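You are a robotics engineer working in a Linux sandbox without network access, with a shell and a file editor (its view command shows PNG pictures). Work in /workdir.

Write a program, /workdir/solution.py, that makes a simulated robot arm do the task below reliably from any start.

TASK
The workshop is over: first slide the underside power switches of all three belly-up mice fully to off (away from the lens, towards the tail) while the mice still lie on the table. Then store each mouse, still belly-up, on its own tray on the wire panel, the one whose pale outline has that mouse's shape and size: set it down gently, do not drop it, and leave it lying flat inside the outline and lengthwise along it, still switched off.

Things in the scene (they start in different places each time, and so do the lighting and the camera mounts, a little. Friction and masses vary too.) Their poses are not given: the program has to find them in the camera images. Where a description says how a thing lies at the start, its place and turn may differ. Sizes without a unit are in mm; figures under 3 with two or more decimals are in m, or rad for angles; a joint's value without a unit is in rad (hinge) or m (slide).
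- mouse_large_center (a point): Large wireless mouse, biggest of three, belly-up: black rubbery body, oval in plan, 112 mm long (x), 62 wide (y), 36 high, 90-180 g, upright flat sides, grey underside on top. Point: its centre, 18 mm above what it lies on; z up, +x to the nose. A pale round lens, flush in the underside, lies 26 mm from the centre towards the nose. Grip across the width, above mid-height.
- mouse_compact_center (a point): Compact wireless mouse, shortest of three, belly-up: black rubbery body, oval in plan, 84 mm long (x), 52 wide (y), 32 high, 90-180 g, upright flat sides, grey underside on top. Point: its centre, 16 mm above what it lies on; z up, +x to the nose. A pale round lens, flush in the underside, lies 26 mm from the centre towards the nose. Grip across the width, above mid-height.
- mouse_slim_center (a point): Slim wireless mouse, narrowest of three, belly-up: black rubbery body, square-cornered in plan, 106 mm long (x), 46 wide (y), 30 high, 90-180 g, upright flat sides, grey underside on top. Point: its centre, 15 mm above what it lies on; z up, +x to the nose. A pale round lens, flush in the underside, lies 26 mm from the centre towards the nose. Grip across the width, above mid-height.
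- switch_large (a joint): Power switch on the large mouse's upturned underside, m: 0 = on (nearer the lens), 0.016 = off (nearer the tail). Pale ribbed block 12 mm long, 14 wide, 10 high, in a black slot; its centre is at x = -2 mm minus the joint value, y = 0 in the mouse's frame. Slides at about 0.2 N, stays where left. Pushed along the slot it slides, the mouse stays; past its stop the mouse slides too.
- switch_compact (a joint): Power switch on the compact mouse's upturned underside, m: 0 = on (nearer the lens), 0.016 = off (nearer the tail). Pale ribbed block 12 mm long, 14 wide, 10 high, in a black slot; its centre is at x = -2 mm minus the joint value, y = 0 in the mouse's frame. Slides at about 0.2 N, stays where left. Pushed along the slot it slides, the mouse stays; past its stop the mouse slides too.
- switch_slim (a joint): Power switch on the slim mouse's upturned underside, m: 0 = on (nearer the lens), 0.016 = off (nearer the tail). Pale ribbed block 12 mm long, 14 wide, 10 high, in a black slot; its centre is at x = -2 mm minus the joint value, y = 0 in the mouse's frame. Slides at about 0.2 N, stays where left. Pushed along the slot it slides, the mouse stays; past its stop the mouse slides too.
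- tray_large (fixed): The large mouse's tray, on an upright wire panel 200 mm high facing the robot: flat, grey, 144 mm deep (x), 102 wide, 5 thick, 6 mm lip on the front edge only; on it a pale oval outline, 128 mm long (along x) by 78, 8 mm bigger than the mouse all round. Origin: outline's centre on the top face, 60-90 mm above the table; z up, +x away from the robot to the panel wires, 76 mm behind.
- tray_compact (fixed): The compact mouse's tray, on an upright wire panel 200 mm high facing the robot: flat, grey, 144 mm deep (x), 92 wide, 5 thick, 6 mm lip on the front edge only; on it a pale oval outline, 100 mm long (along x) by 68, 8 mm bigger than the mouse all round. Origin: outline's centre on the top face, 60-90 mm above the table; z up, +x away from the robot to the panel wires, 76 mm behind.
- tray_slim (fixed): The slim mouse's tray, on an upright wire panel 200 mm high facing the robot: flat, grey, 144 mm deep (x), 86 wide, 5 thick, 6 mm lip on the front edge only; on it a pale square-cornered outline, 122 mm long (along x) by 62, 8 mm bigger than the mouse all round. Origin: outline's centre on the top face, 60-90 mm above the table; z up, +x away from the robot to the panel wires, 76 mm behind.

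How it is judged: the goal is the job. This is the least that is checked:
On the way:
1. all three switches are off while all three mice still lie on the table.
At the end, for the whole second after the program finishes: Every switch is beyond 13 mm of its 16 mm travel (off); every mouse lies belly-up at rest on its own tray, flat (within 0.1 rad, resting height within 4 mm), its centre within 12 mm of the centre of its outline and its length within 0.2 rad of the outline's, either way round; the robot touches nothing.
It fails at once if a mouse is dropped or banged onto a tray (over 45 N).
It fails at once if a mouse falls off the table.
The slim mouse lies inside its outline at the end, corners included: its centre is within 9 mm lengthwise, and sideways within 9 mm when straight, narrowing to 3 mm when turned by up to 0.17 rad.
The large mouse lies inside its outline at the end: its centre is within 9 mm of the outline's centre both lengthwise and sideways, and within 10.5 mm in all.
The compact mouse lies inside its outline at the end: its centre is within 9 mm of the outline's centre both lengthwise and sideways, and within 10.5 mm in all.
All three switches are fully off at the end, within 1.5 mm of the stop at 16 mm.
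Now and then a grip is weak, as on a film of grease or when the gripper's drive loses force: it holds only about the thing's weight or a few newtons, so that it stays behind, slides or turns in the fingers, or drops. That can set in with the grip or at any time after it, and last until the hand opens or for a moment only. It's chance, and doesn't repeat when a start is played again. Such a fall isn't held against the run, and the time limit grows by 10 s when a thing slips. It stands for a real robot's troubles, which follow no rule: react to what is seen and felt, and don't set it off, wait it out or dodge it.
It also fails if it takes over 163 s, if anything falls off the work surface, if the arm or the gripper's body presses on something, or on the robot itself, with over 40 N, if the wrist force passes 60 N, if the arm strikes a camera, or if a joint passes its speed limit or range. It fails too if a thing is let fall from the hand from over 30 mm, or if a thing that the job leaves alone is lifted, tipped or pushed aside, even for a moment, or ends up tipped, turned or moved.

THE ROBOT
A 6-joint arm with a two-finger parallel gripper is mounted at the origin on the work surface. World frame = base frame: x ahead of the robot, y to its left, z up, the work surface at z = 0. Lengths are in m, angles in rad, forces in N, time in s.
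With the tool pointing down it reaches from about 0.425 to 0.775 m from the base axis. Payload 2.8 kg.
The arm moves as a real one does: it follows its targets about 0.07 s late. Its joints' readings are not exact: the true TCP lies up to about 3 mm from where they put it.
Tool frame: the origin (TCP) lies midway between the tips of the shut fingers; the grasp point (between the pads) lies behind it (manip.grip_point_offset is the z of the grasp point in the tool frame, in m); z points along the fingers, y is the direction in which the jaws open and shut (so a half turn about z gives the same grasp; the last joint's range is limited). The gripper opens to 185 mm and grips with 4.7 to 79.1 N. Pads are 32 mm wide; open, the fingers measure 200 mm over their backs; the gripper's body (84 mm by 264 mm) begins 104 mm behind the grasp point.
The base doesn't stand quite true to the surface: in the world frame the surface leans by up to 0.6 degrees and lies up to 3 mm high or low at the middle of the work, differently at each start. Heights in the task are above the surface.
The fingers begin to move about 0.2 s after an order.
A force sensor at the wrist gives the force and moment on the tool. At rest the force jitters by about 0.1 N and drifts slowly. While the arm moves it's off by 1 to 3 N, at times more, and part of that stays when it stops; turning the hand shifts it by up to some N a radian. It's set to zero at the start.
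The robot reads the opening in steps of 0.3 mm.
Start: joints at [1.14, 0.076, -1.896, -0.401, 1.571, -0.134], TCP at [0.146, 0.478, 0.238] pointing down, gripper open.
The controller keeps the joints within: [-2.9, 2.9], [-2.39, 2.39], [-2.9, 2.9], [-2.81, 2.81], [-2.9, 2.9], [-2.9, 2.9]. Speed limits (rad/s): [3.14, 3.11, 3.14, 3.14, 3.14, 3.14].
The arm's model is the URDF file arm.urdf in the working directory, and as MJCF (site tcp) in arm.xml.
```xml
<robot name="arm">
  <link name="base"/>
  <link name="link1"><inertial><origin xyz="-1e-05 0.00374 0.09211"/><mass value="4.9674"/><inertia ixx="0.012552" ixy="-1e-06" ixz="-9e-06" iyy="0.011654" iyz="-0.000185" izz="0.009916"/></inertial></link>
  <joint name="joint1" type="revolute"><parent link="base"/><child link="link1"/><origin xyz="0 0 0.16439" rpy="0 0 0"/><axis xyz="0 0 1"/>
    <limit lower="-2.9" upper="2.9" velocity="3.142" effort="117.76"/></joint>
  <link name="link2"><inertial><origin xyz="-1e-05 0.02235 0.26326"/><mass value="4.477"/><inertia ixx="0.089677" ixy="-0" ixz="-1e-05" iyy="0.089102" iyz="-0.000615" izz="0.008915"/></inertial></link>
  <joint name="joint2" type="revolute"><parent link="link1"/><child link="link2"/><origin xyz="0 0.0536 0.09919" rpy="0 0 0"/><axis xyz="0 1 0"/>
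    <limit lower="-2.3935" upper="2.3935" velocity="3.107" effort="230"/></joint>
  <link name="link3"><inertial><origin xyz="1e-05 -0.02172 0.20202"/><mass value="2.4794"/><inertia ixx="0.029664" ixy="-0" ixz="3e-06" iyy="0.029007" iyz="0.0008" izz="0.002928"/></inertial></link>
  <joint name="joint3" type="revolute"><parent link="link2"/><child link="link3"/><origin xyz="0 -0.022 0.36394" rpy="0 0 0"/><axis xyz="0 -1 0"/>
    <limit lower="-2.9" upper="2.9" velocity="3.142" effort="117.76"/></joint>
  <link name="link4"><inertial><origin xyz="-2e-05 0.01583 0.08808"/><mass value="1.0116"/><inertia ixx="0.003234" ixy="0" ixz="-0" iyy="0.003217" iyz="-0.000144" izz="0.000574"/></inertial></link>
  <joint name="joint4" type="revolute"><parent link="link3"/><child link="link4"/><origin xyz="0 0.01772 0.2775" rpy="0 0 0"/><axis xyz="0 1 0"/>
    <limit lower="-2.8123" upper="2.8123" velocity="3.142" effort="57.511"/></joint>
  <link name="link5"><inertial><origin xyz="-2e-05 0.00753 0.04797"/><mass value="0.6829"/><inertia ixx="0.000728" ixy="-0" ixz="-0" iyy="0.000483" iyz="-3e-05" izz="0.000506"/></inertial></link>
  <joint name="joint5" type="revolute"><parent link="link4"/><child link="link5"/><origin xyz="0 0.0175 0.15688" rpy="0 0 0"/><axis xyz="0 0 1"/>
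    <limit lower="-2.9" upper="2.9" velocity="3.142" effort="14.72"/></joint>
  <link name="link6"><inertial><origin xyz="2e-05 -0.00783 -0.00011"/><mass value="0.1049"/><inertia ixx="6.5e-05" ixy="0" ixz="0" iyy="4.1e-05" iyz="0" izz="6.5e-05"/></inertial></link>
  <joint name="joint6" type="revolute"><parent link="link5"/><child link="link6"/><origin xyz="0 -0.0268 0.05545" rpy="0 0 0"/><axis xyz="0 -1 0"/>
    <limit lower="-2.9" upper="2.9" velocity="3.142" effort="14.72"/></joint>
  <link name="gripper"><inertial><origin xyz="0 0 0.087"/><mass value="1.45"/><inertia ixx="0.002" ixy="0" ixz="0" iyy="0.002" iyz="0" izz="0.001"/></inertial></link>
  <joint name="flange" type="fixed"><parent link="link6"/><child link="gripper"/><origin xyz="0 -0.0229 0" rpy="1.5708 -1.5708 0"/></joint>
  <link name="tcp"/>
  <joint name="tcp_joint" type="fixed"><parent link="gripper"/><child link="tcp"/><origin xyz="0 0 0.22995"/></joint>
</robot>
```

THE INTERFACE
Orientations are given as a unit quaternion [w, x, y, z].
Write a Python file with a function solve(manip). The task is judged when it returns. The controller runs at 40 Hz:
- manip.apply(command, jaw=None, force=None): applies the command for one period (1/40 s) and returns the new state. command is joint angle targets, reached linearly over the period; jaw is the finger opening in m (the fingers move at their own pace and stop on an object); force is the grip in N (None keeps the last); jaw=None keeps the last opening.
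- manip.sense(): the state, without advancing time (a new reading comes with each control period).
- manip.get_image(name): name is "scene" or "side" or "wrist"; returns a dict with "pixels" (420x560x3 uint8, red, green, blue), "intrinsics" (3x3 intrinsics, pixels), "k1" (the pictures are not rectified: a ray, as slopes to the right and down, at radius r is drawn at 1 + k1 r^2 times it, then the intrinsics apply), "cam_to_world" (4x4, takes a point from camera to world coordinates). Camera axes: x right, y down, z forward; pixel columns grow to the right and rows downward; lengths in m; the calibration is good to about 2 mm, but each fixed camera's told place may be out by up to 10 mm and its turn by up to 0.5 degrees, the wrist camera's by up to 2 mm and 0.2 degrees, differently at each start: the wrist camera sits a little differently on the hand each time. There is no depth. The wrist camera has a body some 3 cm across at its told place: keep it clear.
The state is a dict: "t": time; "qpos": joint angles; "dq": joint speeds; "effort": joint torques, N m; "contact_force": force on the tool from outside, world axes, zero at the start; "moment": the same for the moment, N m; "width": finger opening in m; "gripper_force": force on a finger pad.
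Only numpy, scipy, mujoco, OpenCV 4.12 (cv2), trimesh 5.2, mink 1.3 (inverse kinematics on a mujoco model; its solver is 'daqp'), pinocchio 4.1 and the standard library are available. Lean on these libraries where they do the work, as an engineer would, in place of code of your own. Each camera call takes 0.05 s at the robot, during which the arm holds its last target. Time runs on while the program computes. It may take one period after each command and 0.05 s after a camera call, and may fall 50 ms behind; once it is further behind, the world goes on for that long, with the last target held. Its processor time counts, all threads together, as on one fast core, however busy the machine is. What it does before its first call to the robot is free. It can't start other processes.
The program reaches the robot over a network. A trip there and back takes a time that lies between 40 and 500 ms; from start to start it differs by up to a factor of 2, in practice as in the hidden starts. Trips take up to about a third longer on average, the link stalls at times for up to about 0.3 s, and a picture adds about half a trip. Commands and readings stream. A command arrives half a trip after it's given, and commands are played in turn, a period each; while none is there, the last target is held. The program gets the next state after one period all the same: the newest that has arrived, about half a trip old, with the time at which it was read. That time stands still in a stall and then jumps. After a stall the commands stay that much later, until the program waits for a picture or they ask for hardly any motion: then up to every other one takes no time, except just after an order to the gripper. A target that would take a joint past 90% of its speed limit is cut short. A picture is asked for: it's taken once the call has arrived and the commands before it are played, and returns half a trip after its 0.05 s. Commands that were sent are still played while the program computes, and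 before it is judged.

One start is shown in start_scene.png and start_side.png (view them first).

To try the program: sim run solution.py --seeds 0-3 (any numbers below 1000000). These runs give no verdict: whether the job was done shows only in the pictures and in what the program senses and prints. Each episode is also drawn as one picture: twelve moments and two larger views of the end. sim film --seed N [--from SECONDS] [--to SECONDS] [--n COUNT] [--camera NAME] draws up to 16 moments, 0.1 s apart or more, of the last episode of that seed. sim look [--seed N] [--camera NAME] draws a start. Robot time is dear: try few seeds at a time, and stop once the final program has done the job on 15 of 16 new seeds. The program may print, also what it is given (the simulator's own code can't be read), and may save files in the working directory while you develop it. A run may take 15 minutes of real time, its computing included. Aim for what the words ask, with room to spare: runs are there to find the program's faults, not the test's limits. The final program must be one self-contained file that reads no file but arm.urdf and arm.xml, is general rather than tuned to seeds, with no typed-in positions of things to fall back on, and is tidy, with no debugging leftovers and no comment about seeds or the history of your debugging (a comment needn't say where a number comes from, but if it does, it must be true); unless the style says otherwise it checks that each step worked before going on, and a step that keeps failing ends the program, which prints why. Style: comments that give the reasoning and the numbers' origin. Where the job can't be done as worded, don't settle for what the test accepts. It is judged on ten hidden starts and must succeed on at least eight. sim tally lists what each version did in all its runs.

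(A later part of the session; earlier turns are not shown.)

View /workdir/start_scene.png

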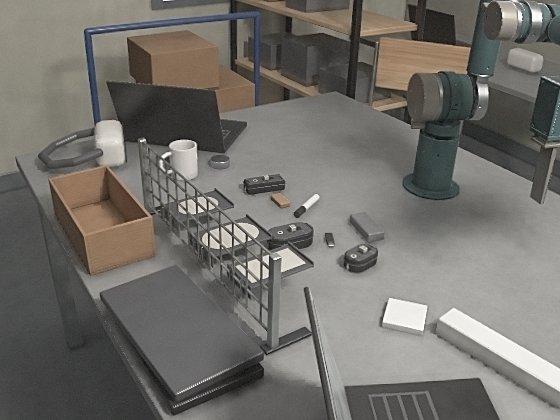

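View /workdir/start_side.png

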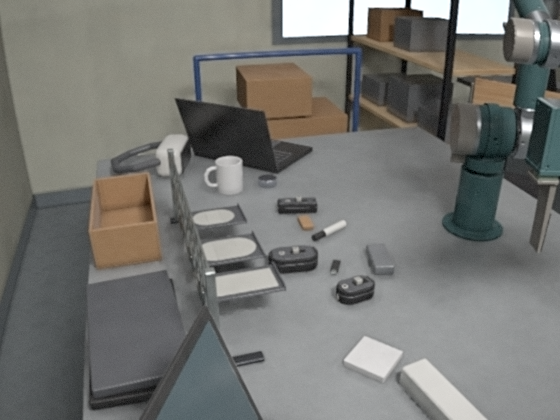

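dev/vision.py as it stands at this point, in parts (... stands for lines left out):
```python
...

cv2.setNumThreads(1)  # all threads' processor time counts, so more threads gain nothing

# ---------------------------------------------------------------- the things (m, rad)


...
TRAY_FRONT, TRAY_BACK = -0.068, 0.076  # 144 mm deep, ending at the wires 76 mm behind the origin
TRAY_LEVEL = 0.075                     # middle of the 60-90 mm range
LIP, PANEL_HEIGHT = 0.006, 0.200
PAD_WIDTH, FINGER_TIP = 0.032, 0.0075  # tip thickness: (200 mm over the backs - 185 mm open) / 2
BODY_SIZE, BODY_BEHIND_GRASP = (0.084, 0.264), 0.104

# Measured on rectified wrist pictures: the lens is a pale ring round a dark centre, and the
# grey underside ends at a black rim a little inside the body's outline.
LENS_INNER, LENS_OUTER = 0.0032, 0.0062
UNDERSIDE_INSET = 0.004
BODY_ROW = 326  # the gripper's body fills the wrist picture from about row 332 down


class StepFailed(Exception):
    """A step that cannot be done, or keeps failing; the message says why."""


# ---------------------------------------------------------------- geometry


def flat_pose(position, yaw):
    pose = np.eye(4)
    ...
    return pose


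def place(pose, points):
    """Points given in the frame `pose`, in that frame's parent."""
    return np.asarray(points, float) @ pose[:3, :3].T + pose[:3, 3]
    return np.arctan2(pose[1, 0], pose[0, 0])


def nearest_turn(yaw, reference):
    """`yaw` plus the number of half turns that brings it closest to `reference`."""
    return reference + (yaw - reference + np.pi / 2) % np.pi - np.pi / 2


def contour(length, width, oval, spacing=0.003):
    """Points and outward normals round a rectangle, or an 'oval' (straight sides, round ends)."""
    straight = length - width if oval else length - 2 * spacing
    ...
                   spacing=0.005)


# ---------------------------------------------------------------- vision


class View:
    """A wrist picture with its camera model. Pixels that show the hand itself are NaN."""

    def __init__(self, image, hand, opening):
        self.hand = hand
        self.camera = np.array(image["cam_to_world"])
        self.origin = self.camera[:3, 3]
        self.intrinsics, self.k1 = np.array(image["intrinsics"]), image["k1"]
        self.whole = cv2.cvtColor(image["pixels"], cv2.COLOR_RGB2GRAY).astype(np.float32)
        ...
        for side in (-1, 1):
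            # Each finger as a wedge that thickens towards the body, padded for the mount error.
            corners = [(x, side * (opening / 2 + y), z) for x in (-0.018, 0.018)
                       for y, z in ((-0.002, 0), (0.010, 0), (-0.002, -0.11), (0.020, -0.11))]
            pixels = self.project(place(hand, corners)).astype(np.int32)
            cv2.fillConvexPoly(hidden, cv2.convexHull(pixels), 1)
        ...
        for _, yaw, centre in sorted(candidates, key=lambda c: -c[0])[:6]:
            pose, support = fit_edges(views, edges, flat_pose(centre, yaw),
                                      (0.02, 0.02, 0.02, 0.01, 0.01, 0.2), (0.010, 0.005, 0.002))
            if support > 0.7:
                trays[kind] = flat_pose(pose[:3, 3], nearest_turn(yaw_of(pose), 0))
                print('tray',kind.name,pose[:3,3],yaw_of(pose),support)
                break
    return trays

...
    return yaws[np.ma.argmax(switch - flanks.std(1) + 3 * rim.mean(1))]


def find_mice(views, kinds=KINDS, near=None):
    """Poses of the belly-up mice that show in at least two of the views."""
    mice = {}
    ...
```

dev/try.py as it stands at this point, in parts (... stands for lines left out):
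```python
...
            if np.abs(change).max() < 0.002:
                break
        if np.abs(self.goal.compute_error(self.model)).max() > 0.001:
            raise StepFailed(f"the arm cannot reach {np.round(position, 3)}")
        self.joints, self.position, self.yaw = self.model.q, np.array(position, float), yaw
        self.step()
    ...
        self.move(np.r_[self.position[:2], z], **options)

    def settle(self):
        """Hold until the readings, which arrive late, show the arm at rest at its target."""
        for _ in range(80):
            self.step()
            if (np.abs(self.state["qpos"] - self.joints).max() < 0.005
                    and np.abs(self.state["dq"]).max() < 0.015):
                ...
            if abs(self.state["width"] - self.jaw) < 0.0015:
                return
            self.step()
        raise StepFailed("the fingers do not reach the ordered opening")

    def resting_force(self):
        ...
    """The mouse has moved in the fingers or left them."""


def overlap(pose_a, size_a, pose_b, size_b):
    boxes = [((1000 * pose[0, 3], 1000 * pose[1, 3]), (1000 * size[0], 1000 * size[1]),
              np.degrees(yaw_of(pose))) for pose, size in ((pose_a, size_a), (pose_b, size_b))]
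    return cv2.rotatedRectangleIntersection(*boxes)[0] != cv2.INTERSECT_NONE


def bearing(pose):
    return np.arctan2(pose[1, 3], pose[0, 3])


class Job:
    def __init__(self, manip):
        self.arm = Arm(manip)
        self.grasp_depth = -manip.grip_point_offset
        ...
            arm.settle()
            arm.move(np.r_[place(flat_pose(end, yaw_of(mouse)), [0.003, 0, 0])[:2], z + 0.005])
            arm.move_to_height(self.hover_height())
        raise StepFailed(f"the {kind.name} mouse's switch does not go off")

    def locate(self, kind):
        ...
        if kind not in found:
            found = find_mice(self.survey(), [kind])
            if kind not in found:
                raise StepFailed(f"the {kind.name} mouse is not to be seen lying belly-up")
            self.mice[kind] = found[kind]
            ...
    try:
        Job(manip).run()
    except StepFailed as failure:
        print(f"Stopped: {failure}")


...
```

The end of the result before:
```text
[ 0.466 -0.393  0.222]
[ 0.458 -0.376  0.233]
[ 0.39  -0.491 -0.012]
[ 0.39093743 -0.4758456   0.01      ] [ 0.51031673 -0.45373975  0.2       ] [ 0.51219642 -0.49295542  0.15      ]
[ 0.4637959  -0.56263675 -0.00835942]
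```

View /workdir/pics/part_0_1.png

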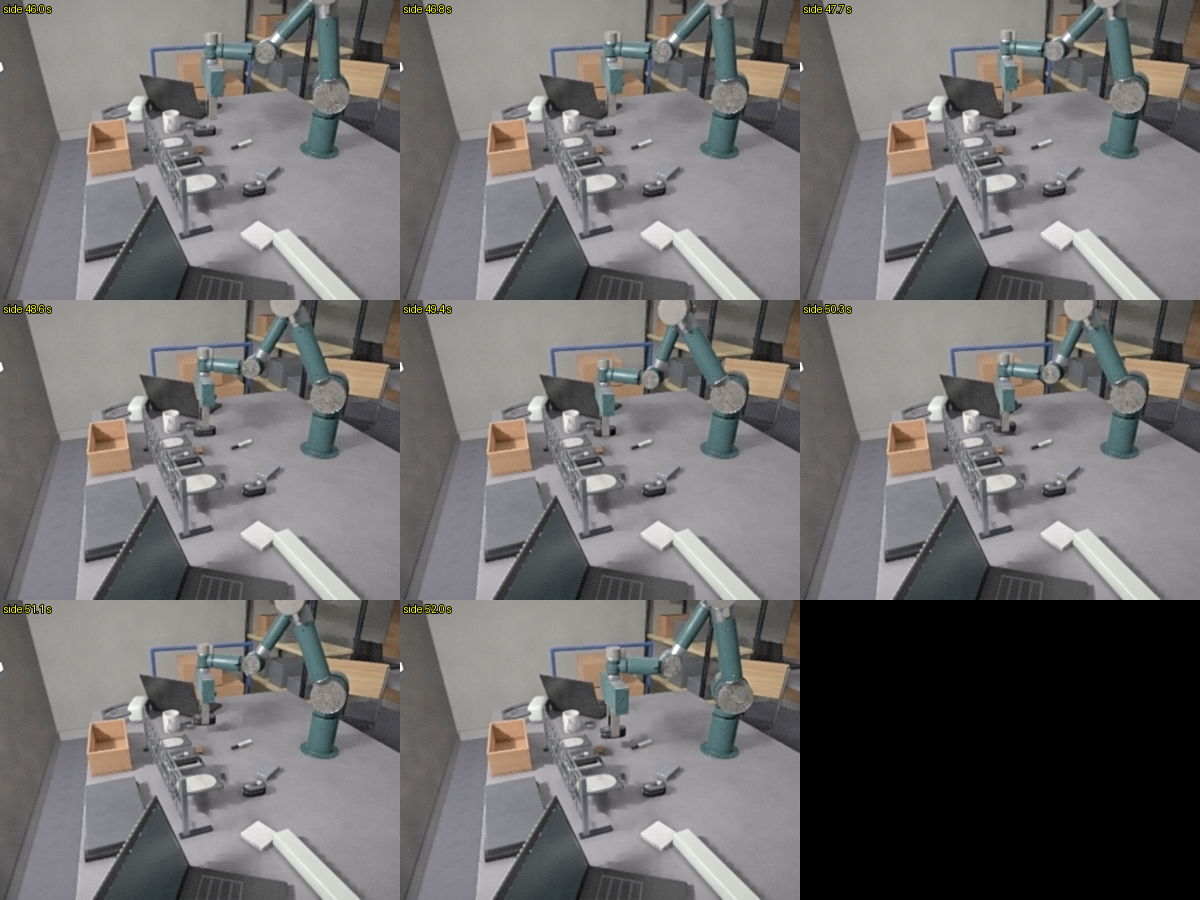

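```bash
cd /workdir; python - <<'E'
import pickle,cv2,numpy as np,mujoco,itertools
R=pickle.load(open('dev/r0.pkl','rb'));V=R['views'];f=pickle.load(open('dev/s1.pkl','rb'))['fixed']
m=mujoco.MjModel.from_xml_path('arm.xml');d=mujoco.MjData(m)
def proj(v,P):
    T=v['cam_to_world'];c=(P-T[:3,3])@T[:3,:3];s=c[...,:2]/c[...,2:];s=s*(1+v['k1']*(s**2).sum(-1,keepdims=True));K=v['intrinsics'];return s*K[0,0]+K[:2,2]
d.qpos[:]=R['log'][-1][1]['qpos'];mujoco.mj_kinematics(m,d)
im=cv2.resize(cv2.imread('pics/film_4_1.png')[675:,600:],(1680,1260),interpolation=cv2.INTER_CUBIC)
P=np.array(list(itertools.product([-.042,.042],[-.132,.132],[-.1155,-.21])))
uv=(proj(f[1],P@d.site_xmat[0].reshape(3,3).T+d.site_xpos[0])*3+1).astype(int)
for i,j in itertools.combinations(range(8),2):
    if (P[i]!=P[j]).sum()==1: cv2.line(im,tuple(uv[i]),tuple(uv[j]),(0,0,255))
a=im[50:650,450:1050]
b=cv2.resize(V[3]['pixels'][90:290,360:560,::-1],(600,600),interpolation=cv2.INTER_CUBIC)
cv2.imwrite('dev/t.png',np.hstack([a,np.clip(b*1.8,0,255).astype('u1')]))
F=np.array([s['contact_force'] for q,s,k in R['log'] if 47<s['t']<53]);print(F.min(0),F.max(0))
E
```

View /workdir/dev/t.png

```text
[-4.46565909 -3.02704637 -4.79822273] [-0.2409363   2.49212162  2.25068579]
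```

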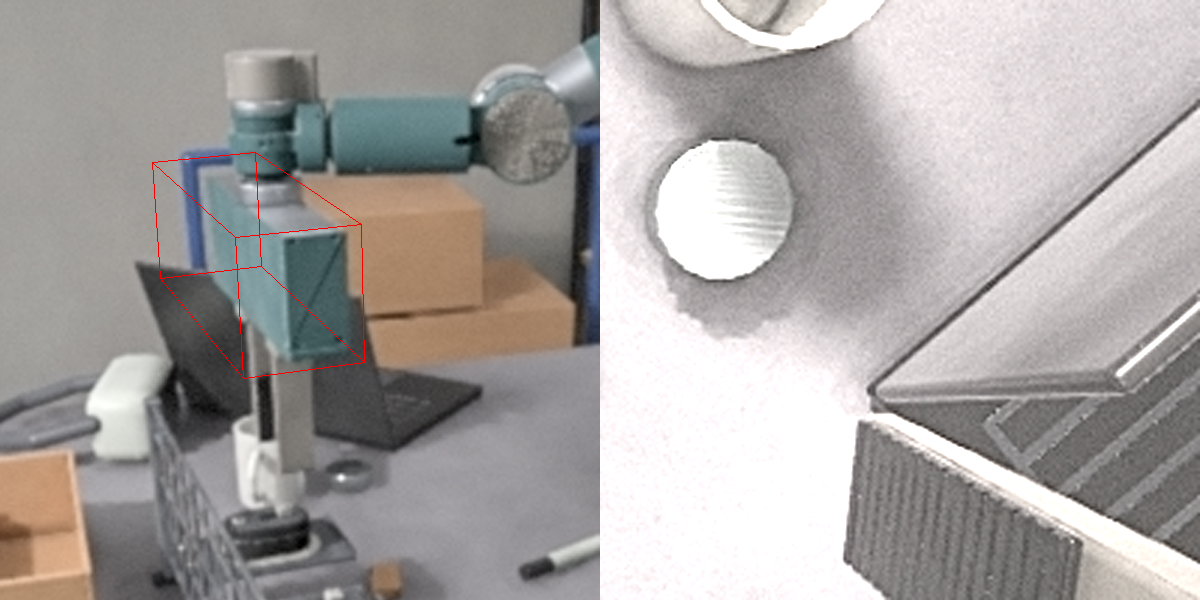

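```bash
cd /workdir; python - <<'E'
v=open('dev/vision.py').read()
head='''"""Switch off three belly-up mice, then store each on the tray with its outline.

All measuring is done with the wrist camera. Its errors are nearly the same for a mouse, its tray
and the hand, so they cancel; the fixed cameras may be 10 mm out and see the trays through the wires.

1. Survey the table from above and fit edge models of the mice and outlines to the pictures.
2. Straddle each switch with the open fingers and draw it to the tail with the front pad.
3. Grip each mouse across its width, carry it in over its tray's lip and lower it until it is felt
   to touch. The hold is checked on the way; a mouse that slips is put down or found, and taken again.

Lengths are in m, angles in rad, forces in N. Poses are 4x4 matrices with z up.
"""
'''
v=head+v
def rep(a,b):
    global v
    assert v.count(a)==1,a
    v=v.replace(a,b)
rep("the things (m, rad)","the things")
rep('''PAD_WIDTH, FINGER_TIP = 0.032, 0.0075  # tip thickness: (200 mm over the backs - 185 mm open) / 2
''','''TRAY_THICKNESS = 0.005
FULL_OPENING, PAD_WIDTH = 0.185, 0.032
''')
rep('''BODY_ROW = 326 ''','''FINGER_THICKNESS = 0.011  # at the root, from wrist pictures; the tip is 7.5 mm
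BODY_ROW = 326 ''')
rep('''def place(pose''','''def shifted(pose, offset):
    """`pose` moved by an offset given in its own axes."""
    return pose @ flat_pose(offset, 0)


def place(pose''')
rep('''def nearest_turn''','''def bearing(pose):
    """The direction from the robot's base to `pose`."""
    return np.arctan2(pose[1, 3], pose[0, 3])


def nearest_turn''')
rep('''def contour(''','''def overlap(pose_a, size_a, pose_b, size_b):
    """Whether two rectangles overlap in plan."""
    boxes = [(tuple(1000 * pose[:2, 3]), tuple(1000 * np.array(size)), np.degrees(yaw_of(pose)))
             for pose, size in ((pose_a, size_a), (pose_b, size_b))]
    return cv2.rotatedRectangleIntersection(*boxes)[0] != cv2.INTERSECT_NONE


def contour(''')
rep('''    def __init__(self, image, hand, opening):
        self.hand = hand
        self.camera = np.array(image["cam_to_world"])
''','''    def __init__(self, image, hand, opening, mount_error):
        self.hand = hand
        self.camera = np.array(image["cam_to_world"])
        self.camera[:3, 3] -= hand[:3, :3] @ mount_error
''')
rep("(-0.002, -0.11), (0.020, -0.11)","(-0.002, 0.11), (0.014, 0.11)")
rep("                print('tray',kind.name,pose[:3,3],yaw_of(pose),support)\n","                print('tray',kind.name,pose[:3,3],round(yaw_of(pose),3),round(support,2))  #DEV\n")
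v=v[:v.index('def find_mice')]+'''def fit_mouse(views, lens, kind, spread):
    """Pose and support of a mouse of the given kind whose lens is at about the given point."""
    pose = shifted(flat_pose(lens, guess_yaw(views, lens, kind)), [-LENS_X, 0, 0])
    return fit_edges(views, mouse_edges(kind), pose, spread, (0.003, 0.003, 0.0015))


def find_mice(views, tilt=0.01):
    """Poses of the belly-up mice that show in two or more views; `tilt` is how level they lie."""
    mice = {}
    for lens in find_lenses(views):
        fits = {kind: fit_mouse(views, lens, kind, (0.01, 0.01, 0.01, tilt, tilt, 0.2))
                for kind in KINDS}
        kind = max(fits, key=lambda kind: fits[kind][1])
        pose = fits[kind][0]; print('   lens',[round(float(f[1]),2) for f in fits.values()],kind.name,pose[:3,3],round(yaw_of(pose),3),pose[2,:2])  #DEV
        if fits[kind][1] > mice.get(kind, (None, GOOD_SUPPORT))[1]:
            mice[kind] = fits[kind]
    return {kind: pose for kind, (pose, _) in mice.items()}


def refind_mouse(view, kind, known):
    """The pose, from one view, of a mouse that has at most slid a little; None if it is not there."""
    expected = place(known, [LENS_X, 0, 0])
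    for ray in view.lens_rays([expected[2]]):
        lens = view.origin + ray * (expected[2] - view.origin[2]) / ray[2]
        if np.linalg.norm(lens - expected) < 0.02:
            pose, support = fit_mouse([view], lens, kind, (0.01, 0.01, 1e-5, 1e-4, 1e-4, 0.2))
            if support > GOOD_SUPPORT:
                return pose
    return None


def read_switch(view, mouse):
    """How far the switch has been slid, from the ends of its pale top; None if it is hidden."""
    xs = np.arange(-0.030, 0.012, 0.0001)
    strip = np.stack(np.meshgrid(xs, np.linspace(-0.004, 0.004, 5), [SWITCH_HEIGHT]), -1)[:, :, 0]
    profile = view.sample(place(mouse, strip)).mean(0)
    if np.isnan(profile).any():
        return None
    pale = xs[profile > (profile.max() + np.percentile(profile, 30)) / 2]
    centre = (pale[0] + pale[-1]) / 2
    print('   pale %.1f %.1f'%(pale[0]*1e3,pale[-1]*1e3))  #DEV
    if pale[-1] - pale[0] > SWITCH_LENGTH:
        # The pale end face turned to the camera shows too, so only the far end is the top's edge.
        camera_ahead = place(np.linalg.inv(mouse), view.origin)[0] > centre
        centre = pale[0] + SWITCH_LENGTH / 2 if camera_ahead else pale[-1] - SWITCH_LENGTH / 2
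    return SWITCH_ON_X - centre
'''
rep("if support > 0.7:","if support > GOOD_SUPPORT:")
rep('''# ---------------------------------------------------------------- vision

''','''# ---------------------------------------------------------------- vision

GOOD_SUPPORT = 0.65  # the right model usually has over 0.9 of its edges confirmed, a wrong one about 0.5

''')
open('dev/vision2.py','w').write(v)
E
cat > dev/task2.py <<'E'


# ---------------------------------------------------------------- the arm

PERIOD = 1 / 40
POINTING_DOWN = np.diag([1.0, -1.0, -1.0, 1.0])  # between the tool frame and the z-up hand frame

# Pressing down, the force rises by about 20 N per mm, and it is felt about 0.2 s late. Creeping at
# 5 mm/s, with the target never more than 1.2 mm ahead of the readings (they freeze when the link
# stalls), keeps a touch well under the 45 N that counts as a bang.
CREEP_SPEED, CREEP_LEAD = 0.005, 0.0012


class Arm:
    """Straight-line moves with the tool pointing down.

    The hand's frame is at the TCP with z up, x to the camera's side and y along the jaws' travel."""

    def __init__(self, manip):
        self.manip = manip
        self.model = mink.Configuration(mujoco.MjModel.from_xml_path("arm.xml"))
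        self.goal = mink.FrameTask("tcp", "site", position_cost=1.0, orientation_cost=0.3)
        self.state = manip.sense()
        self.joints = np.array(self.state["qpos"])
        self.position, self.yaw = self.hand()[:3, 3], yaw_of(self.hand())
        self.opening = self.state["width"]
        self.mount_error = np.zeros(3)  # the camera's told place less its true one, in hand axes
        self.least_width = 0.0          # while carrying: any narrower and the fingers are empty

    def hand(self):
        """The hand's pose by the newest joint readings."""
        self.model.update(np.array(self.state["qpos"]))
        return self.model.get_transform_frame_to_world("tcp", "site").as_matrix() @ POINTING_DOWN

    def step(self, **gripper):
        self.state = self.manip.apply(self.joints, **gripper)
        if self.state["width"] < self.least_width:
            raise MouseLost

    def step_to(self, position, yaw):
        self.goal.set_target(mink.SE3.from_matrix(flat_pose(position, yaw) @ POINTING_DOWN))
        self.model.update(self.joints)
        for _ in range(8):
            change = mink.solve_ik(self.model, [self.goal], 1.0, "daqp", 1e-9)
            self.model.integrate_inplace(change, 1.0)
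            if np.abs(change).max() < 0.002:
                break
        if np.abs(self.goal.compute_error(self.model)).max() > 0.001:
            raise StepFailed(f"the arm cannot reach {np.round(position, 3)}")
        self.joints, self.position, self.yaw = self.model.q, np.array(position, float), yaw
        self.step()

    def move(self, position, yaw=None, speed=0.4):
        start, start_yaw = self.position, self.yaw
        shift, turn = position - start, 0 if yaw is None else yaw - start_yaw
        distance = np.linalg.norm(shift)
        # A minimum-jerk move peaks at 1.875 d/T in speed and 5.8 d/T^2 in acceleration. At most
        # 1.2 m/s^2 adds little to a mouse's weight; 1.6 rad/s is half the joints' speed limit.
        duration = max(1.875 * distance / speed, np.sqrt(5.8 * distance / 1.2),
                       1.875 * abs(turn) / 1.6, np.sqrt(5.8 * abs(turn) / 6))
        for u in np.linspace(0, 1, int(duration / PERIOD) + 2)[1:]:
            share = u ** 3 * (10 - 15 * u + 6 * u ** 2)
            self.step_to(start + share * shift, start_yaw + share * turn)

    def move_to_height(self, z, speed=0.4):
        self.move(np.r_[self.position[:2], z], speed=speed)

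    def move_level(self, position, yaw=None, speed=0.4):
        self.move(np.r_[position[:2], self.position[2]], yaw, speed)

    def settle(self, within=0.003):
        """Hold until the readings, which arrive late, show the arm at rest at its target.

        Joint friction leaves it up to 2.5 mm off, which the controller takes about 1 s to work off."""
        for _ in range(int(2 / PERIOD)):
            self.step()
            error = np.linalg.norm(self.hand()[:3, 3] - self.position)
            if error < within and np.abs(self.state["dq"]).max() < 0.015:
                return
        if error > 0.005:
            raise StepFailed("the arm is held off its target")

    def look(self):
        self.settle()
        image = self.manip.get_image("wrist")
        self.state = self.manip.sense()
        return View(image, self.hand(), self.state["width"], self.mount_error)

    def order_jaw(self, opening, force=None):
        self.opening = opening
        self.step(jaw=opening, force=force)

    def wait_for(self, condition):
        """Hold still until the state meets the condition; False if it does not within 2 s."""
        for _ in range(int(2 / PERIOD)):
            if condition(self.state):
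                return True
            self.step()
        return False

    def wait_for_jaw(self):
        if not self.wait_for(lambda state: abs(state["width"] - self.opening) < 0.0015):
            raise StepFailed("the fingers do not reach the ordered opening")

    def upward_force(self):
        """The vertical force on the tool, averaged over a few periods at rest."""
        readings = []
        for _ in range(5):
            self.step()
            readings.append(self.state["contact_force"][2])
        return np.mean(readings)

    def creep_down(self, lowest, stop_force):
        """Lower slowly until the vertical force passes `stop_force` (True) or to `lowest` (False)."""
        for _ in range(int(15 / PERIOD)):
            z = self.hand()[2, 3]
            if self.state["contact_force"][2] > stop_force:
                self.step_to(np.r_[self.position[:2], z], self.yaw)  # take back the lead
                return True
            if z < lowest:
                return False
            advance = CREEP_SPEED * PERIOD * (z - self.position[2] < CREEP_LEAD)
            self.step_to(self.position - [0, 0, advance], self.yaw)
        raise StepFailed("the arm does not come down")


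# ---------------------------------------------------------------- the job

TRIES = 4
SURVEY_HEIGHT = 0.25  # fingertips above the 200 mm panel
HOVER_HEIGHT = 0.15   # fingertips above the switch of a mouse on the highest tray (136 mm)
CARRY_HEIGHT = 0.07   # a carried mouse's back above the switches of those on the table (46 mm)
CLEARANCE = 0.004     # kept from everything measured; the arm strays up to 2.5 mm from its path
FINGER_GAP = 0.006    # between an open pad and what it is lowered past; small, for the clutter's sake
GRIP_FORCE = 30       # many times a mouse's weight (at most 1.8 N)
LIGHT_GRIP = 6        # lets a mouse that is pressed on a surface turn and slide in the fingers
WORST_SAG = 0.035     # allowed for when the hold cannot be measured; the pads overlap by about 25 mm
SWITCH_OFF = 0.0151   # 0.6 mm inside the 1.5 mm allowed; readings are good to about 0.3 mm
PLACED_WITHIN = 0.004, 0.05  # offset and turn that still leave half the outline's margin or so


class Job:
    def __init__(self, manip):
        self.arm = Arm(manip)
        self.grasp_depth = -manip.grip_point_offset  # from the fingertips up to the grasp point
        self.mice, self.trays = {}, {}
        self.had_fall = False

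    def say(self, text):
        print(f"{self.arm.state['t']:5.1f} s  {text}")

    # -------- finding things

    def survey(self, shift=0.0):
        """Overlapping views of the workspace: a row at the near end of the reach and one farther out."""
        self.arm.move_to_height(SURVEY_HEIGHT)
        self.arm.order_jaw(FULL_OPENING)  # puts the fingers in the picture's corners
        views = []
        for x, y in ((0.43, 0.26), (0.43, 0.09), (0.43, -0.09), (0.43, -0.26),
                     (0.56, -0.18), (0.56, 0.0), (0.56, 0.18)):
            self.arm.move([x + shift, y + shift, SURVEY_HEIGHT], 0.0)
            views.append(self.arm.look())
        return views

    def find_everything(self):
        for shift in (0.0, 0.04):
            views = self.survey(shift)
            self.trays.update(find_trays(views[-3:]))
            self.mice.update(find_mice(views))
            missing = ([f"{kind.name} tray" for kind in KINDS if kind not in self.trays]
                       + [f"{kind.name} mouse" for kind in KINDS if kind not in self.mice])
            if not missing:
                return
        raise StepFailed("not found: " + ", ".join(missing))

    def look_at(self, kind, yaw, offset):
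        """A view from above a mouse, the fingertips offset from it in hand axes so as not to hide it."""
        mouse = self.mice[kind]
        height = max(HOVER_HEIGHT, mouse[2, 3] + 0.06)
        if self.arm.position[2] < height:
            self.arm.move_to_height(height)
        self.arm.move(place(flat_pose([*mouse[:2, 3], height], yaw), [*offset, 0]), yaw)
        return self.arm.look()

    def switch_yaw(self, kind):
        """The hand's heading with the jaws along the mouse, turned clockwise within joint 6's range."""
        return nearest_turn(yaw_of(self.mice[kind]) + np.pi / 2, bearing(self.mice[kind]) - 1.2)

    def grip_yaw(self, kind):
        """The hand's heading with the jaws across the mouse and the camera facing outwards."""
        return nearest_turn(yaw_of(self.mice[kind]), bearing(self.mice[kind]))

    def calibrate_mount(self, kind):
        """Measure the camera's sideways mount error: it turns with the hand, the mouse does not."""
        view = self.look_at(kind, -np.pi / 2, (-0.03, 0))
        turned = refind_mouse(view, kind, self.mice[kind])
        if turned is None:
            raise StepFailed(f"the {kind.name} mouse is not where the survey showed it")
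        error = np.linalg.solve(view.hand[:2, :2] - np.eye(2), (turned - self.mice[kind])[:2, 3])
        print('   mount', error)  #DEV
        self.arm.mount_error[:2] = error
        for pose in (*self.mice.values(), *self.trays.values()):
            pose[:2, 3] -= error  # the survey was taken at heading 0

    def locate(self, kind):
        """Measure a mouse's pose from two close views, searching for it if need be.

        Returns the second view, in which its switch can be read."""
        searches = [0.04, 0.0]
        for _ in range(TRIES):
            expected, yaw = self.mice[kind], self.grip_yaw(kind)
            inwards = -np.sign(expected[1, 3]) or 1
            views = [self.look_at(kind, yaw, (-0.035, side)) for side in (0.07 * inwards, 0)]
            mouse = find_mice(views, tilt=0.05).get(kind)
            if mouse is not None:
                self.mice[kind] = mouse
                if np.linalg.norm((mouse - expected)[:2, 3]) < 0.025:
                    return views[-1]
            elif searches:
                self.say(f"searching for the {kind.name} mouse")
                self.mice.update(find_mice(self.survey(searches.pop()), tilt=0.05))
        raise StepFailed(f"the {kind.name} mouse is nowhere to be seen lying belly-up")

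    # -------- keeping clear

    def plate(self, kind):
        """A tray's pose and size in plan."""
        return (shifted(self.trays[kind], [(TRAY_FRONT + TRAY_BACK) / 2, 0, 0]),
                (TRAY_BACK - TRAY_FRONT, kind.tray_width))

    def obstacles(self, handled):
        """Trays, panel and the other mice as boxes: the pose of the top face, and the size in plan."""
        for kind, tray in self.trays.items():
            yield self.plate(kind)
            yield shifted(tray, [TRAY_FRONT + 0.002, 0, LIP]), (0.004, kind.tray_width)
            yield shifted(tray, [TRAY_BACK, 0, PANEL_HEIGHT + 0.005 - tray[2, 3]]), (0.006, 0.25)
        for kind, mouse in self.mice.items():
            if kind != handled:
                yield mouse, (kind.length, kind.width)
                yield (shifted(mouse, [SWITCH_ON_X - SWITCH_TRAVEL / 2, 0, SWITCH_HEIGHT]),
                       (SWITCH_LENGTH + SWITCH_TRAVEL, SWITCH_WIDTH))

    def hand_fits(self, hand, handled):
        """Whether the fingers, as they are ordered, and the body can come straight down to `hand`."""
        parts = (((PAD_WIDTH, self.arm.opening + 2 * FINGER_THICKNESS), 0),
                 (BODY_SIZE, self.grasp_depth + BODY_BEHIND_GRASP))
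        return not any(hand[2, 3] + rise < top[2, 3] + CLEARANCE
                       and overlap(hand, np.add(size, 2 * CLEARANCE), top, top_size)
                       for size, rise in parts for top, top_size in self.obstacles(handled))

    def headroom(self, kind, mouse):
        """How far a mouse can rise before it nears a tray that overhangs it."""
        size = np.add((kind.length, kind.width), 3 * CLEARANCE)
        return min([top[2, 3] - TRAY_THICKNESS - 1.5 * CLEARANCE - mouse[2, 3]
                    for top, top_size in map(self.plate, KINDS)
                    if top[2, 3] > mouse[2, 3] and overlap(mouse, size, top, top_size)], default=np.inf)

    # -------- switching off

    def switch_off(self, kind):
        self.arm.order_jaw(SWITCH_LENGTH + 3 * FINGER_GAP)
        for attempt in range(TRIES + 1):
            view = self.look_at(kind, self.switch_yaw(kind), (-0.03, 0))
            mouse = refind_mouse(view, kind, self.mice[kind])
            if mouse is None:
                self.locate(kind)
                continue
            print('   moved', place(np.linalg.inv(self.mice[kind]), mouse[:3,3]), round(yaw_of(mouse)-yaw_of(self.mice[kind]),3))  #DEV
            self.mice[kind] = mouse
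            slid = read_switch(view, mouse)
            if slid is None:
                continue
            self.say(f"{kind.name} mouse: switch at {1000 * slid:.1f} mm")
            if slid > SWITCH_OFF:
                return
            if attempt < TRIES:
                self.push_switch(kind, slid, overshoot=0.002 + 0.001 * attempt)
        raise StepFailed(f"the {kind.name} mouse's switch does not go off")

    def push_switch(self, kind, slid, overshoot):
        """Draw the switch to its stop with the inside of the finger on the nose side.

        Only one finger's thickness then stands ahead of the switch, which fits even where the nose
        lies under a tray. The 0.2 N are below the force sensor's error, so the stroke goes by sight
        and ends `overshoot` past the stop; the mouse slides by that much."""
        arm, yaw = self.arm, self.switch_yaw(kind)

        def with_pad_at(travel):
            pad = SWITCH_ON_X - travel + SWITCH_LENGTH / 2
            return place(self.mice[kind], [pad - arm.opening / 2, 0, SWITCH_HEIGHT / 2])

        start = with_pad_at(slid - FINGER_GAP)
        if not self.hand_fits(flat_pose(start, yaw), kind):
            raise StepFailed(f"there is no room for the hand at the {kind.name} mouse's switch")
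        arm.move_level(start, yaw)
        arm.wait_for_jaw()
        arm.move(start, speed=0.2)
        arm.settle(within=0.0015)
        arm.move(with_pad_at(SWITCH_TRAVEL + overshoot), speed=0.04)
        arm.settle(within=0.001)
        arm.move(with_pad_at(SWITCH_TRAVEL - 0.003), speed=0.04)  # so as not to rub it on the way up

    # -------- storing

    def plan_grip(self, kind):
        """The hand's pose for a grip 5 mm above mid-height, as near the middle as there is room."""
        middle = flat_pose(place(self.mice[kind], [0, 0, 0.005 - kind.height / 2]), self.grip_yaw(kind))
        for back, up in itertools.product(np.arange(0, 0.021, 0.002), (0, 0.003, 0.006, 0.009)):
            hand = shifted(middle, [-back, 0, up - self.grasp_depth])
            if self.hand_fits(hand, kind):
                print('   grip', back, up)  #DEV
                return hand
        raise StepFailed(f"there is no room for the hand beside the {kind.name} mouse")

    def grip(self, kind):
        """Close on a mouse; returns its pose in the hand, or None if the grip is not sound."""
        arm = self.arm
        hand = self.plan_grip(kind)
        arm.move_level(hand[:3, 3], self.grip_yaw(kind))
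        arm.wait_for_jaw()
        arm.move(hand[:3, 3], speed=0.2)
        arm.settle(within=0.0015)
        # Ordered only a little under the width, so that empty fingers cannot catch the switch.
        arm.order_jaw(kind.width - 0.012, GRIP_FORCE)
        firm = arm.wait_for(lambda state: state["gripper_force"] > 0.8 * GRIP_FORCE)
        if not firm or abs(arm.state["width"] - kind.width) > 0.003:
            return None
        arm.least_width = kind.width - 0.009
        # The pads centre and square the mouse; only its pitch and lengthwise place stay as they were.
        held = np.linalg.inv(arm.hand()) @ self.mice[kind]
        yaw, pitch, _ = Rotation.from_matrix(held[:3, :3]).as_euler("ZYX")
        held[:3, :3] = Rotation.from_euler("ZY", [np.pi * round(yaw / np.pi), pitch]).as_matrix()
        held[1, 3] = 0
        return held

    def check_hold(self, kind, held):
        """Look at the mouse in the fingers.

        Returns its pose in the hand and how far its lowest point may be below the fingertips."""
        view = self.arm.look()
        pose, support = fit_edges([view], mouse_edges(kind), view.hand @ held,
                                  (0.01, 0.003, 0.005, 0.01, 0.05, 0.02), (0.004, 0.004, 0.002))
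        d = np.linalg.inv(view.hand @ held) @ pose; self.say(f'   hold d={d[:3,3]} rot={cv2.Rodrigues(d[:3,:3])[0].ravel()} s={support:.2f} Fz={self.arm.state["contact_force"][2]:.1f} g={self.arm.state["gripper_force"]:.1f}')  #DEV
        if support > GOOD_SUPPORT:
            held = np.linalg.inv(view.hand) @ pose
        depth = -place(held, [(end * kind.length / 2, 0, -kind.height) for end in (-1, 1)])[:, 2].min()
        if support <= GOOD_SUPPORT or self.arm.state["gripper_force"] < GRIP_FORCE / 2:
            self.say(f"{kind.name} mouse: the grip is weak or has slipped")
            depth += WORST_SAG
        return held, depth

    def set_down(self, level):
        """Lower the held mouse until it is carried by the surface.

        `level` is the hand's height at which the mouse, held as it was gripped, lies flat on it."""
        arm = self.arm
        arm.settle()
        free = arm.upward_force()
        # Creeping disturbs the reading by under 1 N. A touch counts if it is still felt at rest,
        # as at least most of the lightest mouse's weight (0.9 N).
        for _ in range(TRIES):
            if not arm.creep_down(level - 0.006, free + 2.5) or arm.upward_force() > free + 0.7:
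                break
        self.say(f'   touch {arm.hand()[2, 3] - level:.4f} F {arm.state["contact_force"][2]-free:.1f}')  #DEV
        if arm.hand()[2, 3] > level + 0.003:
            # An early touch means that it hangs low or on a slant: press it flat before letting go.
            arm.order_jaw(arm.opening, LIGHT_GRIP)
            arm.wait_for(lambda state: state["gripper_force"] < 2 * LIGHT_GRIP)
            arm.creep_down(level + 0.001, free + 20)

    def carry(self, kind, held):
        """Take a gripped mouse to its tray; if it slips as it is lifted, put it back instead."""
        arm, mouse, tray = self.arm, self.mice[kind], self.trays[kind]
        start = arm.position[2]
        level_depth = kind.height - held[2, 3]
        gripped_depth = level_depth + abs(held[2, 0]) * kind.length / 2

        arm.move_to_height(start + min(0.02, self.headroom(kind, mouse)))
        held, depth = self.check_hold(kind, held)
        if depth > gripped_depth + 0.005:
            self.say(f"{kind.name} mouse: it slips in the fingers, putting it back")
            self.set_down(start)
            return

        if not (mouse[2, 3] > tray[2, 3] and overlap(mouse, (0.001, 0.001), *self.plate(kind))):
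            # Out from under any tray, up, and along in front of the row, far enough to turn freely.
            outwards = -tray[:3, 0]
            back = next(d for d in np.arange(0, 0.3, 0.002)
                        if self.headroom(kind, flat_pose(d * outwards, 0) @ mouse) == np.inf)
            arm.move_level(arm.position + back * outwards)
            arm.move_to_height(max(arm.position[2], CARRY_HEIGHT + depth))
            lane = TRAY_FRONT - np.hypot(kind.length, kind.width) / 2 - abs(held[0, 3]) - CLEARANCE
            arm.move_level(arm.position + outwards * max(0, place(np.linalg.inv(tray), arm.position)[0] - lane))
            arm.move(place(tray, [lane, 0, LIP + 0.012 + depth]), yaw_of(tray), speed=0.35)
            held, depth = self.check_hold(kind, held)
        # A mouse that has slipped by now goes on all the same, higher by its sag: the tray is the
        # nearest surface known to be free, and from there it can be gripped afresh.
        arm.move_to_height(max(arm.position[2], tray[2, 3] + LIP + 0.012 + depth))
        arm.move_level(place(tray, -held[:3, 3]), yaw_of(tray), speed=0.3)
        held, depth = self.check_hold(kind, held)
        arm.move_to_height(min(arm.position[2], tray[2, 3] + depth + CLEARANCE), speed=0.06)
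        self.set_down(tray[2, 3] + level_depth)

    def transfer(self, kind):
        """One try at moving a located mouse to its tray. It ends with the fingers open."""
        arm = self.arm
        try:
            held = self.grip(kind)
            if held is None:
                self.say(f"{kind.name} mouse: no firm grip")
            else:
                self.carry(kind, held)
                self.mice[kind] = arm.hand() @ held
        except MouseLost:
            self.say(f"{kind.name} mouse: it has fallen from the fingers")
            self.had_fall = True
            self.mice[kind] = flat_pose([*arm.position[:2], kind.height], arm.yaw)
        arm.least_width = 0.0
        arm.order_jaw(kind.width + 2 * FINGER_GAP, GRIP_FORCE)
        arm.wait_for_jaw()

    def lies_in_outline(self, kind):
        on_tray = np.linalg.inv(self.trays[kind]) @ self.mice[kind]
        print('   off', on_tray[:3, 3] - [0, 0, kind.height], round(nearest_turn(yaw_of(on_tray), 0), 3))  #DEV
        return (np.abs(on_tray[:3, 3] - [0, 0, kind.height]).max() < PLACED_WITHIN[0]
                and abs(nearest_turn(yaw_of(on_tray), 0)) < PLACED_WITHIN[1])

    def store(self, kind):
        for attempt in range(TRIES + 1):
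            self.arm.order_jaw(kind.width + 2 * FINGER_GAP)
            view = self.locate(kind)
            slid = read_switch(view, self.mice[kind])
            if slid is None or slid < SWITCH_OFF:  # a fall may have knocked it
                self.switch_off(kind)
                self.arm.order_jaw(kind.width + 2 * FINGER_GAP)
            if self.lies_in_outline(kind):
                self.say(f"{kind.name} mouse: stored")
                return
            if attempt < TRIES:
                self.transfer(kind)
        raise StepFailed(f"the {kind.name} mouse does not come to lie in its outline")

    def reach_to_panel(self, kind):
        """How near the panel the gripper's body comes when gripping a mouse."""
        hand = np.linalg.inv(self.trays[kind]) @ self.mice[kind]
        return hand[0, 3] + np.abs(hand[0, :2]) @ BODY_SIZE / 2

    def run(self):
        self.find_everything()
        left_to_right = sorted(KINDS, key=lambda kind: -self.mice[kind][1, 3])
        self.calibrate_mount(left_to_right[0])
        for kind in left_to_right:
            self.switch_off(kind)
        # Where the gripper's body has to overhang the trays, that is best done while they are empty.
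        order = sorted(KINDS, key=self.reach_to_panel, reverse=True)
        for kind in order:
            self.store(kind)
        if self.had_fall:  # a falling mouse may have hit one already stored
            for kind in order[:-1]:
                self.store(kind)
        self.say("done: all three mice are switched off and stored")


def solve(manip):
    np.set_printoptions(precision=4, suppress=True)  #DEV
    try:
        Job(manip).run()
    except StepFailed as failure:
        print(f"Stopped: {failure}")
E
python - <<'E'
v=open('/workdir/dev/vision2.py').read()
v=v.replace('''the message says why."""
''','''the message says why."""


class MouseLost(Exception):
    """The fingers have closed on nothing while carrying."""
''')
open('/workdir/dev/full.py','w').write(v+open('/workdir/dev/task2.py').read())
E
cat dev/full.py dev/rec.py > dev/try.py; sim run dev/try.py --seeds 2-4
```

```text
seed 2: ran (80.98 s, 1.07 s of it while the program computed)
  peaks (forces smoothed over 0.04 s; joint_speed as a share of its limit): {'wrist_N': 11.04, 'joint_speed': 0.59}
  printed:
    tray large [ 0.6258 -0.1518  0.0657] 0.011 1.0
    tray compact [0.6214 0.1587 0.0644] 0.014 1.0
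    tray slim [0.6235 0.0033 0.0738] 0.012 0.96
       lens [0.45, 0.99, 0.44] compact [ 0.5032 -0.1922  0.0312] -0.446 [ 0.0128 -0.0116]
       lens [0.46, 0.55, 0.84] slim [0.5128 0.0141 0.0294] -0.324 [ 0.0133 -0.001 ]
       lens [1.0, 0.49, 0.42] large [0.4445 0.2734 0.0362] 0.337 [0.0098 0.0098]
       mount [-0.0017 -0.0002]
       moved [-0.0001  0.0001  0.0003] -0.002
       pale -10.1 1.6
     13.5 s  large mouse: switch at 2.3 mm
       moved [-0.0016  0.0001  0.    ] 0.0
       pale -23.8 -12.0
     18.0 s  large mouse: switch at 15.9 mm
       moved [0.0002 0.0004 0.0003] 0.0
       pale -10.5 1.3
     19.8 s  slim mouse: switch at 2.6 mm
       moved [-0.0017 -0.      0.    ] 0.0
       pale -23.9 -12.4
     24.2 s  slim mouse: switch at 16.2 mm
       moved [0.0005 0.     0.0003] 0.002
       pale -8.8 2.8
     25.7 s  compact mouse: switch at 1.0 mm
       moved [-0.0018  0.0001  0.    ] -0.003
       pale -23.7 -12.4
     30.2 s  compact mouse: switch at 16.1 mm
       lens [0.42, 0.54, 0.86] slim [0.5134 0.0154 0.0291] -0.331 [0.0197 0.0014]
       lens [0.45, 0.99, 0.39] compact [ 0.5035 -0.1909  0.0312] -0.452 [-0.0092 -0.0267]
       pale -23.6 -12.1
       off [-0.1243 -0.3482 -0.0652] -0.465
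       grip 0.0 0
     36.9 s     hold d=[-0.0007  0.0004 -0.0007] rot=[-0.0014 -0.0002 -0.0003] s=0.98 Fz=-1.3 g=29.9
     39.9 s     hold d=[ 0.0004 -0.      0.0005] rot=[-0.0031 -0.0027  0.0013] s=0.98 Fz=-1.1 g=29.9
     41.0 s     hold d=[0.     0.0006 0.0002] rot=[-0.0015 -0.0073 -0.0017] s=1.00 Fz=-1.0 g=29.9
     42.8 s     touch 0.0011 F 5.1
       lens [0.5, 0.98, 0.46] compact [0.6239 0.1586 0.0971] 0.018 [-0.0021  0.0072]
       pale -23.9 -12.0
       off [ 0.0008 -0.0003  0.0007] 0.004
     46.0 s  compact mouse: stored
       lens [0.46, 0.59, 0.9] slim [0.5132 0.0151 0.0302] -0.326 [-0.0035  0.0237]
       pale -24.0 -12.2
       off [-0.1119  0.0129 -0.0736] -0.338
       grip 0.0 0
     51.6 s     hold d=[-0.0013  0.0002 -0.0002] rot=[-0.0035  0.0389 -0.001 ] s=0.74 Fz=-1.2 g=30.0
     53.4 s     hold d=[0.0008 0.0002 0.0002] rot=[ 0.0016 -0.0483  0.0033] s=1.00 Fz=-1.6 g=30.0
     54.7 s     hold d=[ 0.0002 -0.0005  0.0004] rot=[ 0.0026 -0.0017 -0.0012] s=1.00 Fz=-1.1 g=30.0
     56.8 s     touch 0.0004 F 7.3
       lens [0.67, 0.59, 0.88] slim [0.6263 0.0031 0.109 ] 0.007 [-0.1267  0.1315]
       pale -23.9 -12.4
       off [ 0.0011 -0.0004  0.0052] -0.005
       grip 0.0 0
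     62.3 s     hold d=[ 0.0001  0.0005 -0.0034] rot=[ 0.003  -0.1028 -0.005 ] s=0.98 Fz=-1.2 g=30.0
     62.7 s     hold d=[-0.      0.     -0.0003] rot=[ 0.0025 -0.0094 -0.003 ] s=0.98 Fz=-1.3 g=30.0
     64.5 s     touch 0.0052 F 7.5
    Stopped: the arm does not come down
    saved 3
seed 3: ran (80.88 s, 1.07 s of it while the program computed)
  peaks (forces smoothed over 0.04 s; joint_speed as a share of its limit): {'wrist_N': 12.26, 'joint_speed': 0.6}
  printed:
    tray large [ 0.594  -0.136   0.0742] 0.011 1.0
    tray compact [0.5921 0.0192 0.0718] 0.01 1.0
    tray slim [0.5898 0.1745 0.0829] 0.014 1.0
       lens [0.49, 0.58, 0.91] slim [ 0.4375 -0.0409  0.0276] -0.516 [0.0161 0.0019]
       lens [0.47, 0.99, 0.48] compact [ 0.4101 -0.2548  0.0294] 0.058 [ 0.0189 -0.0225]
       lens [0.95, 0.51, 0.4] large [0.4883 0.2502 0.0356] -0.227 [0.0177 0.0028]
       mount [-0.0002  0.0008]
       moved [ 0.     -0.0001  0.0005] 0.001
       pale -8.1 3.1
     13.5 s  large mouse: switch at 0.5 mm
       moved [-0.0017  0.0001  0.    ] 0.001
       pale -23.9 -12.5
     18.0 s  large mouse: switch at 16.2 mm
       moved [ 0.0009 -0.      0.0004] 0.003
       pale -9.9 1.6
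     19.7 s  slim mouse: switch at 2.2 mm
       moved [-0.0017  0.      0.    ] 0.004
       pale -24.1 -12.6
     24.2 s  slim mouse: switch at 16.4 mm
       moved [ 0.0006 -0.0005  0.0005] 0.006
       pale -10.5 0.9
     25.6 s  compact mouse: switch at 2.8 mm
       moved [-0.0018 -0.0002  0.    ] 0.005
       pale -23.8 -12.4
     30.1 s  compact mouse: switch at 16.1 mm
       lens [0.98, 0.49, 0.35] large [0.4867 0.2497 0.0359] -0.227 [0.0058 0.0099]
       pale -23.8 -12.3
       off [-0.1033  0.3876 -0.0742] -0.238
       grip 0.0 0
     36.2 s     hold d=[-0.0007 -0.0004 -0.0004] rot=[ 0.0012  0.0085 -0.0016] s=1.00 Fz=-2.0 g=30.0
     39.7 s     hold d=[0.0003 0.0002 0.0005] rot=[0.002  0.006  0.0032] s=0.93 Fz=-1.6 g=30.0
     40.9 s     hold d=[-0.0001 -0.0004 -0.0005] rot=[ 0.0011 -0.009  -0.0021] s=0.95 Fz=-1.4 g=30.0
     42.8 s     touch 0.0004 F 7.5
       lens [1.0, 0.49, 0.34] large [ 0.5946 -0.1367  0.1108] 0.009 [ 0.0096 -0.0048]
       pale -23.5 -11.9
       off [0.0004 0.     0.0006] -0.002
     45.7 s  large mouse: stored
       lens [0.46, 0.59, 1.0] slim [ 0.4366 -0.0412  0.0278] -0.513 [ 0.0156 -0.0086]
       pale -23.6 -12.2
       off [-0.1564 -0.2128 -0.0851] -0.527
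       grip 0.0 0
     51.3 s     hold d=[-0.0005 -0.0003  0.0006] rot=[0.0025 0.021  0.0003] s=0.98 Fz=-1.4 g=30.0
     53.3 s     hold d=[ 0.0004  0.0001 -0.0001] rot=[ 0.0016 -0.0034  0.0002] s=0.98 Fz=-1.6 g=30.0
     54.4 s     hold d=[-0.0001  0.0004 -0.0001] rot=[ 0.0009 -0.0067  0.0009] s=1.00 Fz=-1.7 g=30.0
     56.4 s     touch -0.0001 F 6.1
       lens [0.54, 0.51, 0.9] slim [0.5906 0.1739 0.1178] 0.012 [-0.0898  0.1348]
       pale -23.3 -12.2
       off [0.0006 0.0001 0.0049] -0.002
       grip 0.0 0
     62.0 s     hold d=[ 0.0002 -0.0001 -0.0038] rot=[ 0.0036 -0.0881 -0.0004] s=0.98 Fz=-1.6 g=30.0
     62.4 s     hold d=[-0.0001 -0.     -0.0002] rot=[ 0.0027 -0.0069  0.0003] s=0.99 Fz=-1.5 g=30.0
     64.3 s     touch 0.0049 F 8.8
    Stopped: the arm does not come down
    saved 1
seed 4: ran (81.38 s, 1.08 s of it while the program computed)
  peaks (forces smoothed over 0.04 s; joint_speed as a share of its limit): {'wrist_N': 10.07, 'joint_speed': 0.6}
  printed:
    tray large [ 0.6347 -0.1654  0.0777] -0.023 1.0
    tray compact [ 0.6384 -0.0103  0.071 ] -0.023 1.0
    tray slim [0.6419 0.145  0.0882] -0.024 1.0
       lens [0.5, 0.65, 0.99] slim [ 0.4364 -0.2495  0.0331] -0.144 [ 0.0003 -0.0097]
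       lens [0.98, 0.48, 0.38] large [0.4905 0.0001 0.0379] -0.149 [ 0.0014 -0.0103]
       lens [0.53, 0.99, 0.51] compact [0.411  0.2764 0.0339] -0.083 [ 0.0026 -0.0035]
       mount [-0.0001  0.0008]
       moved [-0.      0.      0.0001] -0.003
       pale -9.5 2.1
     13.3 s  compact mouse: switch at 1.7 mm
       moved [-0.002  0.     0.   ] 0.003
       pale -23.7 -12.4
     17.9 s  compact mouse: switch at 16.1 mm
       moved [0. 0. 0.] 0.0
       pale -8.8 2.5
     19.6 s  large mouse: switch at 1.2 mm
       moved [-0.002  0.     0.   ] 0.002
       pale -23.8 -12.3
     24.0 s  large mouse: switch at 16.1 mm
       moved [ 0.     -0.0003  0.    ] -0.001
       pale -8.0 3.4
     25.5 s  slim mouse: switch at 0.3 mm
       moved [-0.002  -0.0002  0.    ] 0.003
       pale -23.9 -12.3
     30.0 s  slim mouse: switch at 16.1 mm
       lens [0.51, 0.78, 0.49] compact [0.4095 0.2764 0.0329] -0.106 [ 0.0615 -0.0218]
       lens [1.0, 0.46, 0.4] large [ 0.4889 -0.0004  0.0391] -0.148 [-0.0097 -0.0155]
       pale -23.6 -12.2
       off [-0.1496  0.1624 -0.0746] -0.126
       grip 0.0 0
     36.5 s     hold d=[-0.0006 -0.0001 -0.0006] rot=[0.0013 0.0103 0.0019] s=0.95 Fz=-1.9 g=30.0
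     38.5 s     hold d=[ 0.0004 -0.      0.0003] rot=[ 0.0018 -0.0002  0.0005] s=0.95 Fz=-1.5 g=30.0
     39.7 s     hold d=[-0.0001  0.     -0.0003] rot=[ 0.0019 -0.0022  0.001 ] s=0.95 Fz=-1.8 g=30.0
     41.9 s     touch 0.0004 F 5.8
       lens [1.0, 0.4, 0.37] large [ 0.6352 -0.1661  0.1139] -0.022 [-0.0093 -0.0149]
       pale -23.5 -12.0
       off [0.0005 0.0001 0.0002] 0.0
     44.9 s  large mouse: stored
       lens [0.58, 0.73, 1.0] slim [ 0.4346 -0.2504  0.0342] -0.143 [-0.0006 -0.0125]
       pale -23.5 -12.1
       off [-0.1981 -0.3994 -0.084 ] -0.12
       grip 0.0 0
     50.4 s     hold d=[-0.0003  0.     -0.0012] rot=[0.0009 0.0056 0.0018] s=0.99 Fz=-1.7 g=30.0
     53.4 s     hold d=[ 0.0003 -0.0002  0.0003] rot=[0.0019 0.0059 0.    ] s=0.99 Fz=-1.3 g=30.0
     54.5 s     hold d=[-0.0001  0.0007  0.0001] rot=[ 0.0015 -0.002  -0.0002] s=0.97 Fz=-1.3 g=30.0
     56.6 s     touch 0.0008 F 2.8
       lens [0.56, 0.57, 0.85] slim [0.6425 0.1443 0.1239] -0.025 [-0.0809  0.1502]
       pale -23.0 -11.8
       off [0.0005 0.0001 0.0057] -0.002
       grip 0.0 0
     62.2 s     hold d=[ 0.0002 -0.     -0.005 ] rot=[ 0.0018 -0.0576 -0.0003] s=1.00 Fz=-1.3 g=30.0
     62.6 s     hold d=[-0.  0. -0.] rot=[ 0.0014 -0.0055  0.0004] s=1.00 Fz=-1.1 g=30.0
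     64.9 s     touch 0.0057 F 5.7
    Stopped: the arm does not come down
    saved 2
seed 2 drawn, picture: /workdir/pics/film_7_2.png
seed 3 drawn, picture: /workdir/pics/film_7_3.png
seed 4 drawn, picture: /workdir/pics/film_7_4.png
3 run
```

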